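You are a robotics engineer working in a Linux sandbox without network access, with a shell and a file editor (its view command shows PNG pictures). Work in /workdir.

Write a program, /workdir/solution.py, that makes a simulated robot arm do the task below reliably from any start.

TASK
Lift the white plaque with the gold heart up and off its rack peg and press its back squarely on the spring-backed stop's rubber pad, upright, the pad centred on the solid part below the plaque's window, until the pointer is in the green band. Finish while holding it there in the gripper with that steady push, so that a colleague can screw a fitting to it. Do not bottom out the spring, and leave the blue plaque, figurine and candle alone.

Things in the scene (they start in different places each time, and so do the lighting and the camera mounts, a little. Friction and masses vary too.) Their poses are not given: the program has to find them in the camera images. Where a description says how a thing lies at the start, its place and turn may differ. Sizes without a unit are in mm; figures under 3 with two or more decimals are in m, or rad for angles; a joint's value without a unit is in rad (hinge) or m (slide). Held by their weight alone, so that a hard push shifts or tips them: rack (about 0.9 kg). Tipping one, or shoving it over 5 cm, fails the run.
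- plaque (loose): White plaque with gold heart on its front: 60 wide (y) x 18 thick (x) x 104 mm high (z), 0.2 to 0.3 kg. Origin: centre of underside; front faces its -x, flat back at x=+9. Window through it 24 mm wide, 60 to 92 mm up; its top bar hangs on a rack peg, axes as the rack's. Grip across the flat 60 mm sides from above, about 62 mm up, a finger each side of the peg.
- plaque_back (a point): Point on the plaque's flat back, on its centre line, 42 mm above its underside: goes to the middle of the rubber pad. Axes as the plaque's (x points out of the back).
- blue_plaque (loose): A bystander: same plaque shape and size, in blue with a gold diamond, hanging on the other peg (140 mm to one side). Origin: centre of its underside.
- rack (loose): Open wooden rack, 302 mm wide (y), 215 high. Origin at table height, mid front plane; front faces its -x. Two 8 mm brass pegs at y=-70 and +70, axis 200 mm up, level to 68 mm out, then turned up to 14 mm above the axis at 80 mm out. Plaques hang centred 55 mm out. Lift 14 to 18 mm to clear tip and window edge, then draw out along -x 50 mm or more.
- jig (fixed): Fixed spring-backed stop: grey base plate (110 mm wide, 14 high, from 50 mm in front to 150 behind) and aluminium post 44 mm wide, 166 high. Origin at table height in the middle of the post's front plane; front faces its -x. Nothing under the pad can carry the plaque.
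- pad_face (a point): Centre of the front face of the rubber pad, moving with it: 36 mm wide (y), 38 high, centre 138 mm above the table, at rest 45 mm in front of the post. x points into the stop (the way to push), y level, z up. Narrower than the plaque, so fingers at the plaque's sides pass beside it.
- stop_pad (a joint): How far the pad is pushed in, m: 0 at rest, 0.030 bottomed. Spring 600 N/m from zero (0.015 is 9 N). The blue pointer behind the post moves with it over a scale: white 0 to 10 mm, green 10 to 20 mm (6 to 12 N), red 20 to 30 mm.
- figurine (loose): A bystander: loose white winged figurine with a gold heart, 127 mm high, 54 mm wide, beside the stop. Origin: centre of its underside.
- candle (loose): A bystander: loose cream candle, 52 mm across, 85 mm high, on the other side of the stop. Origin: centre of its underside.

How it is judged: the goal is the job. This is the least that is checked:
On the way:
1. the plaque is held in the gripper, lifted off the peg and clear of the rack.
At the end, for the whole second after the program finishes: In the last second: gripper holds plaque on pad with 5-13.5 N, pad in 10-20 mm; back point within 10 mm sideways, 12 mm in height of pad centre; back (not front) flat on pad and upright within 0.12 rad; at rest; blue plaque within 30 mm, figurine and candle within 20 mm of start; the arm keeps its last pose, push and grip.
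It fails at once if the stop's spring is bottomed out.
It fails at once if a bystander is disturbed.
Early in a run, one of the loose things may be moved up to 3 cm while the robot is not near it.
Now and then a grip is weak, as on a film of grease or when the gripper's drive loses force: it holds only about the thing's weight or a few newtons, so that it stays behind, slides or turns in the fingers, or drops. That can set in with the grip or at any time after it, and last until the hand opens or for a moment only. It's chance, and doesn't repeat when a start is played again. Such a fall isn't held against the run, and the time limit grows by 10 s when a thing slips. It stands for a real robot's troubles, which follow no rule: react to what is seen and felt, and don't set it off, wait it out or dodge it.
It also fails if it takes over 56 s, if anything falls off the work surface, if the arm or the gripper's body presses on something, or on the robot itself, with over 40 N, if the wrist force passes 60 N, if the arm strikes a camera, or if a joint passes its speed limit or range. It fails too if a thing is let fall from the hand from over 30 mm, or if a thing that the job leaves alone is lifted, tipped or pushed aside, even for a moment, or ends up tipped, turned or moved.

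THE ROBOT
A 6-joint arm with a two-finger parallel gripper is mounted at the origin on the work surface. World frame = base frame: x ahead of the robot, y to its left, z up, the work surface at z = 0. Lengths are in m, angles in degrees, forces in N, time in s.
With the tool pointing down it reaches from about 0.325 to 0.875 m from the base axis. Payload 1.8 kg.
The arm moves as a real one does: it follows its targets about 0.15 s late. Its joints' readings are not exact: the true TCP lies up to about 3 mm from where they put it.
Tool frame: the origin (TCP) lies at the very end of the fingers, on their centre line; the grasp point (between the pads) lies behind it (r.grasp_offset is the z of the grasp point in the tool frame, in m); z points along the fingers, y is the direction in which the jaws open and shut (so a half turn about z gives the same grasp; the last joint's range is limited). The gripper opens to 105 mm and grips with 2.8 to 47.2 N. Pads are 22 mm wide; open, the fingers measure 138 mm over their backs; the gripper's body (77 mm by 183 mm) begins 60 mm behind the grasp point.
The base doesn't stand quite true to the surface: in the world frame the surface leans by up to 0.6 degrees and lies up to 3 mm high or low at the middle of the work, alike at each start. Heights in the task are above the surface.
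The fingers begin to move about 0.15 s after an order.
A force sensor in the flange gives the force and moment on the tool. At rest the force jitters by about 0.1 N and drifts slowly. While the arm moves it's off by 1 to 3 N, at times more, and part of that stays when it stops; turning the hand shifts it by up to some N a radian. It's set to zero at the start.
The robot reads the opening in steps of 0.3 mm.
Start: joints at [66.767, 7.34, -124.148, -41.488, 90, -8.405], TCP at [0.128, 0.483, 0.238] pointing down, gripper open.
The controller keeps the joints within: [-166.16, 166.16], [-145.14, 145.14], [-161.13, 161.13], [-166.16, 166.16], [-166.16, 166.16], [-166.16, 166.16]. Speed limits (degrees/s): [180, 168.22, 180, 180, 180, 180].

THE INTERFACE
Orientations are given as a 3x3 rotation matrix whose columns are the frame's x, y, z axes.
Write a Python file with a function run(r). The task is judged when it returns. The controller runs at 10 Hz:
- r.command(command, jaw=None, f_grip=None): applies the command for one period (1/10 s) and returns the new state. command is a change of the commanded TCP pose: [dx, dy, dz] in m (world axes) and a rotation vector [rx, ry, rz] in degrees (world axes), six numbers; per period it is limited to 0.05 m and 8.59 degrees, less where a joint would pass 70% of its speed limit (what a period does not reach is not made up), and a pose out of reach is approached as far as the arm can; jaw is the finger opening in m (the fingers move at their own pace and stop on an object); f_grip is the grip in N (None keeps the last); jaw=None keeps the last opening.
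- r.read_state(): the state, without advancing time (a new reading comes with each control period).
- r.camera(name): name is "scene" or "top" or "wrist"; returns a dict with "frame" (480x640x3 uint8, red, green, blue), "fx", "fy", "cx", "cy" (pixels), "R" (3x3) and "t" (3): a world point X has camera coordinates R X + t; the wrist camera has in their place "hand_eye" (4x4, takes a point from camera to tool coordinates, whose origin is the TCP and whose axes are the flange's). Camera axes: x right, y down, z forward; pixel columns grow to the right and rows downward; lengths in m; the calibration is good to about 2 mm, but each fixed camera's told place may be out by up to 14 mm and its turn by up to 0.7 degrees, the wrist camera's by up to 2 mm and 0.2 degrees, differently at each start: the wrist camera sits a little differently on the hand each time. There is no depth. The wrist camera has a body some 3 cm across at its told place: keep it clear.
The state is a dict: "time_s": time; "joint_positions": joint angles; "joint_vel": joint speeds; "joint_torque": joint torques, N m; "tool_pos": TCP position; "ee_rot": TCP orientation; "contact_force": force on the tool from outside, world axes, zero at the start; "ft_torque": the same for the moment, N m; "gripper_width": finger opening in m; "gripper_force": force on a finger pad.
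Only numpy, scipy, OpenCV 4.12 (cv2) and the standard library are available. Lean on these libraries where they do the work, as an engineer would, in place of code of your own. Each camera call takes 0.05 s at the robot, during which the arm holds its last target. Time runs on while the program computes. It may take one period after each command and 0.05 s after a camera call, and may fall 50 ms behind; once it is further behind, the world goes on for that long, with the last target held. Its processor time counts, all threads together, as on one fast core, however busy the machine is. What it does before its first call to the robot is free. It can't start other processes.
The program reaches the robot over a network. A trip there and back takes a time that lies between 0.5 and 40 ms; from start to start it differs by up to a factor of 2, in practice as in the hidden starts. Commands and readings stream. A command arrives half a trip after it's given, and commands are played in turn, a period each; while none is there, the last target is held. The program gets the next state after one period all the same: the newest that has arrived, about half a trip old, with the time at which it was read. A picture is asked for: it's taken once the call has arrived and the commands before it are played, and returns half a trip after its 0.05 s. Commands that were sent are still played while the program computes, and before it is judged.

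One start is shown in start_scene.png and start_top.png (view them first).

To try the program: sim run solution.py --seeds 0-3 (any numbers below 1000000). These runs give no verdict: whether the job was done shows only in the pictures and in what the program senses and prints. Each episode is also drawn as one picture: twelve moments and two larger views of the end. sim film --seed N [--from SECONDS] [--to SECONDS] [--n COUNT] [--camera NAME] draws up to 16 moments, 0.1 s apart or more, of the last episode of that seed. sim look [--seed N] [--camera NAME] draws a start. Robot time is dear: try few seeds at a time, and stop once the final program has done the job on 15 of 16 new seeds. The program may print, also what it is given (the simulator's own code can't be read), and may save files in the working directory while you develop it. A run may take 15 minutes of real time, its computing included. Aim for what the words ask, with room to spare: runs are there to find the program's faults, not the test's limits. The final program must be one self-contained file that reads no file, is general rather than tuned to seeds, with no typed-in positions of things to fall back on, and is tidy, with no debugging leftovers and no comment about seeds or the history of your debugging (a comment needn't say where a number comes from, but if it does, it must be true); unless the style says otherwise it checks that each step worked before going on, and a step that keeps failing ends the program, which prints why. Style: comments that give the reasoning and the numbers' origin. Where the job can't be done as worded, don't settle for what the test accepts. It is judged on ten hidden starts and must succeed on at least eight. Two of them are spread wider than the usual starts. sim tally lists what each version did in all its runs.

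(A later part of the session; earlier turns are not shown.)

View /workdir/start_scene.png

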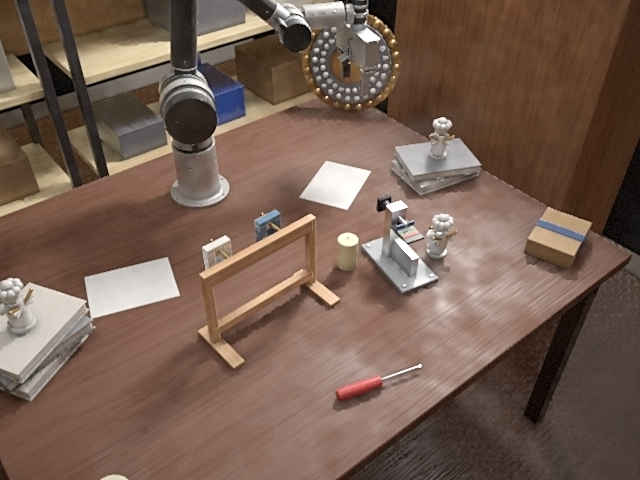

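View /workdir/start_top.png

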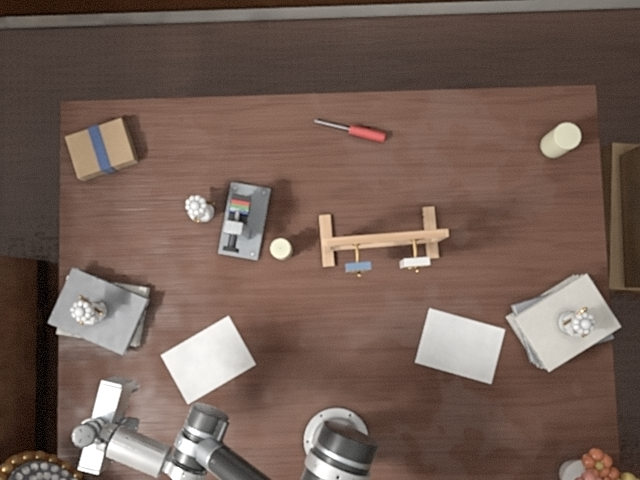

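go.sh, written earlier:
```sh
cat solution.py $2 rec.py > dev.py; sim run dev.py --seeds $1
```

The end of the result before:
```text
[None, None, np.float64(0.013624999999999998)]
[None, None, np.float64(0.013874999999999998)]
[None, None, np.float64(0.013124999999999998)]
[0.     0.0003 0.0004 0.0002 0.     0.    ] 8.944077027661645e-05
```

```bash
cd /workdir; bash go.sh 1,3,5,6 2>&1 || true
```

```text
seed 1: ran (27.17 s, 0.71 s of it while the program computed)
  peaks (forces smoothed over 0.04 s; joint_speed as a share of its limit): {'wrist_N': 11.6, 'joint_speed': 0.37}
  printed:
     3.1 s: DBG stop 0.8711340206185567 [491.5 307.3  -0.   -2.5  -0.   -0. ]
     5.4 s: DBG rack 0.6875 [ 481.  -130.8    3.8   21.9    0.     0. ]
     6.5 s: DBG upright 0.9185185185185185 [-0.2 -1.  -0.4  0.2 -0.6 -0.9]
     8.6 s: DBG held 0.88 [-0.7  1.6 -0.8 -0.  -0.5 -0. ] [-4.8 -1.1  0.7] 40
     9.5 s: DBG held 0.88 [ 0.1  0.1  0.2 -0.   0.1 -0. ] [-5.  -0.9 -3.2] 40
    10.2 s: DBG held 0.93 [-0.1  0.1  0.8 -0.   0.4 -0. ] [-3.9 -0.4 -2.4] 40
    10.9 s: DBG held 0.88 [-0.2  0.1  0.9 -0.   0.4 -0. ] [-4.1 -0.3 -2.7] 40
    12.1 s: DBG held 0.98 [-0.1  0.1  0.9 -0.   0.4 -0. ] [-4.4 -1.1 -2.6] 40
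    15.7 s: DBG held 0.98 [ 0.2  0.1  0.6 -0.   0.1 -0. ] [-7.2  0.1 -2.6] 40
    16.9 s: DBG held 0.93 [-0.1  0.1  0.7 -0.   0.3 -0. ] [-7.2  0.6 -2.7] 40
    16.9 s: DBG post 0.35135135135135137 [-2.2 -0.3 -0.   0.   0.   0. ]
    18.4 s: DBG held 0.87 [ 0.1  0.1  0.5 -0.   0.1 -0. ] [-10.8   1.4  -0.2] 40
    18.4 s: DBG push [-4.   0.5  2.5] None [ 4.   0.3 -0.3]
    19.2 s: DBG held 0.84 [ 0.1  0.1  0.5 -0.   0.1 -0. ] [-14.4   2.   -0.1] 40
    19.2 s: DBG push [-7.3  1.4  2.6] None [ 9.6 -0.  -0.5]
    19.9 s: DBG held 0.82 [ 0.1  0.1  0.5  0.   0.1 -0. ] [-17.9   0.9   2. ] 40
    19.9 s: DBG push [-10.8  -0.    4.6] 0.015 [14.6 -0.  -0.4]
    20.6 s: DBG held 0.83 [ 0.1  0.1  0.6  0.   0.1 -0. ] [-18.   1.   2.] 40
    20.6 s: DBG push [-10.6   0.1   4.5] 0.015 [14.6  0.  -0.4]
    21.2 s: DBG held 0.83 [ 0.   0.1  0.5  0.   0.2 -0. ] [-17.4   0.9   2.2] 40
    21.2 s: DBG push [-10.7  -0.1   4.6] 0.01525 [14.5  0.  -0.4]
    21.9 s: DBG held 0.81 [ 0.1  0.1  0.5  0.   0.1 -0. ] [-17.7   0.8   1.8] 40
    21.9 s: DBG push [-11.   -0.    4.6] 0.015 [14.6 -0.  -0.4]
    22.6 s: DBG held 0.81 [ 0.1  0.1  0.6  0.   0.1 -0. ] [-17.7   1.    2. ] 40
    22.6 s: DBG push [-10.7   0.    4.6] 0.015 [14.6 -0.  -0.4]
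    23.2 s: DBG held 0.81 [ 0.   0.1  0.4  0.   0.1 -0. ] [-16.6   5.7  -3.7] 40
    23.2 s: DBG push [-9.8  4.8 -1. ] 0.014499999999999985 [14.  -0.1 -0.4]
    23.9 s: DBG held 0.81 [ 0.   0.1  0.5  0.   0.1 -0. ] [-16.7   5.8  -3.6] 40
    23.9 s: DBG push [-9.8  4.8 -1. ] 0.014624999999999999 [14.1 -0.1 -0.4]
    24.6 s: DBG held 0.82 [ 0.   0.1  0.5  0.   0.2 -0. ] [-16.6   6.1  -3.8] 40
    24.6 s: DBG push [-10.    5.1  -1. ] 0.014624999999999999 [14.1 -0.1 -0.3]
    25.2 s: DBG held 0.85 [ 0.1  0.1  0.5  0.   0.1 -0. ] [-16.7   6.2  -3.7] 40
    25.2 s: DBG push [-10.1   5.   -0.9] 0.014624999999999999 [14.1 -0.1 -0.3]
    25.9 s: DBG held 0.85 [ 0.1  0.1  0.6  0.   0.2 -0. ] [-16.6   6.5  -3.5] 40
    25.9 s: DBG push [-10.    5.3  -1. ] 0.014624999999999999 [14.1 -0.1 -0.3]
    25.9 s: gave up: the pointer and the push did not settle in the green band
    log d/r22430_36.pkl
seed 3: ran (28.21 s, 1.22 s of it while the program computed)
  peaks (forces smoothed over 0.04 s; joint_speed as a share of its limit): {'wrist_N': 18.96, 'joint_speed': 0.25}
  printed:
     3.5 s: DBG stop 0.8350515463917526 [598.6 265.4   0.   -9.7  -0.   -0. ]
     5.9 s: DBG rack 0.96875 [ 469.1 -208.3    3.2   -6.8    0.    -0. ]
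     7.0 s: DBG upright 0.7925925925925926 [ 1.3  0.8  0.3  0.1 -0.3 -0.3]
     9.0 s: DBG held 0.73 [ 0.2  0.1  0.4  0.  -0.2  0. ] [-0.1 -1.6 -0.3] 6
    10.0 s: DBG search 0.4583333333333333 0.7407407407407407
    10.0 s: DBG held 0.74 [ -0.1   0.2 -13.1   0.   -0.5   0. ] [-0.1 -2.4 -3.4] 40
    10.0 s: the plaque slid 13 mm and turned 0 degrees in the fingers
    12.6 s: DBG upright 0.8 [ 3.7  0.4  1.   0.  -0.3 -0.7]
    14.6 s: DBG search 0.6962962962962963 0.8074074074074075
    14.6 s: DBG held 0.81 [  1.7  -0.8 -44.8   0.   15.4   0. ] [-1.6 -1.5  5.5] 40
    14.6 s: the grip is off its place
    17.7 s: DBG upright 0.762962962962963 [ 5.7 -1.9  0.3  3.6  1.9 -5.9]
    19.4 s: the fingers shut on something wider than the plaque
    21.3 s: DBG upright 0.7555555555555555 [ 5.8 -3.5 -0.2  2.9  1.4 -7.1]
    23.1 s: the fingers shut on something wider than the plaque
    24.9 s: DBG upright 0.7555555555555555 [ 7.6 -4.7 -0.2  3.8  0.6 -6.6]
    26.8 s: DBG search 0.37037037037037035 0.8
    26.8 s: DBG held 0.8 [ -2.7  -0.2 -44.8  -0.   16.1  -0. ] [-1.4 -1.8  5.9] 37
    26.8 s: the grip is off its place
    26.8 s: gave up: the plaque could not be held in 5 attempts
    log d/r22431_9.pkl
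seed 5: ran (24.96 s, 1.23 s of it while the program computed)
  peaks (forces smoothed over 0.04 s; joint_speed as a share of its limit): {'wrist_N': 10.9, 'joint_speed': 0.31}
  printed:
     3.5 s: DBG stop 0.788659793814433 [570.  177.4   0.  -13.1  -0.   -0. ]
     5.8 s: DBG rack 0.9609375 [ 465.3 -290.6    3.2    0.9   -0.     0. ]
     6.8 s: DBG upright 0.8888888888888888 [ 1.5  0.8 -2.2  1.  -0.6 -0.8]
     8.8 s: DBG held 0.81 [-0.6  0.1  1.4 -0.  -0.4 -0. ] [ 4.1 -2.1  0.8] 40
     9.8 s: DBG held 0.81 [-0.4  0.  -0.1  0.   0.1 -0. ] [ 3.9 -0.9 -2.9] 40
    10.6 s: DBG held 0.85 [ 0.   0.1  0.1  0.  -0.  -0. ] [ 4.2 -1.1 -2.6] 40
    11.3 s: DBG held 0.81 [ 0.2  0.1  0.3  0.  -0.  -0. ] [ 4.8 -1.6 -2.9] 40
    12.5 s: DBG held 0.84 [ 0.5  0.   0.6  0.  -0.  -0. ] [ 4.4 -1.5 -2.7] 40
    15.6 s: DBG held 0.81 [ 0.2  0.2  0.3  0.  -0.1 -0. ] [ 4.1 -2.4 -3. ] 40
    16.8 s: DBG held 0.71 [-0.2  0.3  0.4  0.   0.2 -0. ] [ 3.7 -2.3 -2.4] 40
    16.8 s: DBG post 0.6621621621621622 [-1.9  0.4 -0.   0.   0.   0. ]
    18.3 s: DBG held 0.75 [ 0.1  0.2  0.5  0.   0.  -0. ] [ 1.9 -1.2 -1.8] 40
    18.3 s: DBG push [-2.  -0.   1.1] None [ 4.5 -0.   0.1]
    19.1 s: DBG held 0.72 [-0.3  0.3  0.7  0.   0.1 -0. ] [-1.5  0.1 -1. ] 40
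    19.1 s: DBG push [-5.6  0.8  1.9] None [ 9.8 -0.2  0.1]
    19.8 s: DBG held 0.73 [-0.1  0.3  0.6  0.  -0.2 -0. ] [-3.8 -0.7  1.5] 40
    19.8 s: DBG push [-8.1 -0.2  4.3] 0.011999999999999997 [14.7 -0.1  0. ]
    20.5 s: DBG search 0.6440677966101694 0.5925925925925926
    20.5 s: DBG held 0.64 [ 0.5  0.2  0.6  0.  -0.5 -0. ] [-5.7  0.1  0.7] 40
    20.5 s: DBG push [-9.7 -0.2  3.5] 0.013499999999999998 [17.1 -0.2  0.1]
    21.3 s: DBG search 0.6864406779661016 0.562962962962963
    21.3 s: DBG held 0.69 [-0.1  0.2  0.6  0.  -0.1 -0. ] [-5.9 -1.4  0.1] 40
    21.3 s: DBG push [-9.7 -1.5  2.9] 0.013999999999999999 [16.9 -0.2  0.1]
    22.0 s: DBG search 0.6610169491525424 0.5481481481481482
    22.0 s: DBG held 0.66 [ 0.2  0.2  0.5  0.  -0.3 -0. ] [-5.8 -1.9 -0.1] 40
    22.0 s: DBG push [-9.7 -1.9  2.7] 0.013749999999999998 [17.  -0.2  0. ]
    22.8 s: DBG search 0.652542372881356 0.5703703703703704
    22.8 s: DBG held 0.65 [ 1.   0.1  1.   0.  -0.6 -0. ] [-5.1  2.9 -2.6] 40
    22.8 s: DBG push [-9.7  2.7  0.4] 0.013999999999999999 [18.  -0.4  0.6]
    23.6 s: DBG search 0.6440677966101694 0.562962962962963
    23.6 s: DBG held 0.64 [ 4.   0.  -0.2  0.  -2.6 -0. ] [-5.4  3.  -2.5] 40
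    23.6 s: DBG push [-10.    2.8   0.3] 0.013999999999999999 [19.4 -0.5 -0.3]
    23.6 s: holding: pointer at 14.0 mm, push 10.0 N, back point -0.5 mm sideways and -0.3 mm up from the pad's centre
    log d/r22424_7.pkl
seed 6: ran (23.89 s, 1.15 s of it while the program computed)
  peaks (forces smoothed over 0.04 s; joint_speed as a share of its limit): {'wrist_N': 9.21, 'joint_speed': 0.24}
  printed:
     4.8 s: DBG stop 0.8195876288659794 [ 585.7 -244.4    0.    -5.    -0.    -0. ]
     7.1 s: DBG rack 0.9765625 [497.7 206.    2.    2.2  -0.   -0. ]
     8.1 s: DBG upright 0.8666666666666667 [ 1.2 -1.6 -0.5  0.1 -0.7 -0.7]
    10.1 s: DBG held 0.79 [-0.4 -0.3  1.9  0.  -0.2 -0. ] [ 2.6 -4.7  0.5] 40
    11.1 s: DBG held 0.86 [ 0.1 -0.  -0.1  0.  -0.1 -0. ] [ 2.1 -4.9 -2.9] 40
    11.9 s: DBG held 0.75 [ 0.2  0.  -0.   0.  -0.2 -0. ] [ 3.1 -5.1 -1.9] 40
    12.6 s: DBG held 0.73 [-0.3 -0.  -0.1  0.   0.1 -0. ] [ 3.6 -5.8 -1.9] 40
    13.8 s: DBG search 0.6610169491525424 0.6271186440677966
    13.8 s: DBG held 0.66 [ 0.6 -0.1 -0.1  0.  -0.4 -0. ] [ 3.  -5.1 -1.8] 40
    16.6 s: DBG held 0.83 [ 0.8  0.1  0.4  0.  -0.2 -0. ] [ 3.1 -5.7 -2.9] 40
    17.9 s: DBG held 0.86 [-0.2 -0.   0.5  0.   0.3 -0. ] [ 2.5 -5.7 -2.5] 40
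    17.9 s: DBG post 0.7837837837837838 [-0.9  0.6  0.  -0.  -0.  -0. ]
    19.4 s: DBG held 0.73 [-1.6  0.   0.7 -0.   1.1 -0. ] [ 0.9 -5.6 -1. ] 40
    19.4 s: DBG push [-1.8 -0.   1. ] None [ 3.5  0.2 -0.1]
    20.1 s: DBG search 0.6949152542372882 0.6694915254237288
    20.1 s: DBG held 0.69 [-1.6  0.1  1.  -0.   1.  -0. ] [-3.7 -5.6  0.8] 40
    20.1 s: DBG push [-5.6 -0.6  2.9] None [9.2 0.3 0.3]
    21.0 s: DBG search 0.6610169491525424 0.5037037037037037
    21.0 s: DBG held 0.66 [-1.5  0.1  1.4 -0.   0.9 -0. ] [-7.  -4.9  2.4] 40
    21.0 s: DBG push [-9.  -0.3  4.4] 0.013624999999999998 [14.6  0.3  0.7]
    21.7 s: DBG search 0.6440677966101694 0.5925925925925926
    21.7 s: DBG held 0.64 [ 0.6  0.1  0.7 -0.  -0.5 -0. ] [-6.8 -6.2 -1.1] 40
    21.7 s: DBG push [-9.1 -1.4  0.9] 0.013874999999999998 [15.9  0.3  0.3]
    22.5 s: DBG search 0.6271186440677966 0.6
    22.5 s: DBG held 0.63 [ 0.4  0.1  0.8 -0.  -0.3 -0. ] [-7.  -6.1 -1.1] 40
    22.5 s: DBG push [-9.2 -1.5  0.8] 0.013874999999999998 [15.8  0.3  0.3]
    22.5 s: holding: pointer at 13.9 mm, push 9.2 N, back point +0.3 mm sideways and +0.3 mm up from the pad's centre
    log d/r22422_77.pkl
seed 1 drawn, picture: /workdir/pics/film_12_1.png
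seed 3 drawn, picture: /workdir/pics/film_12_3.png
seed 5 drawn, picture: /workdir/pics/film_12_5.png
seed 6 drawn, picture: /workdir/pics/film_12_6.png
4 run
```

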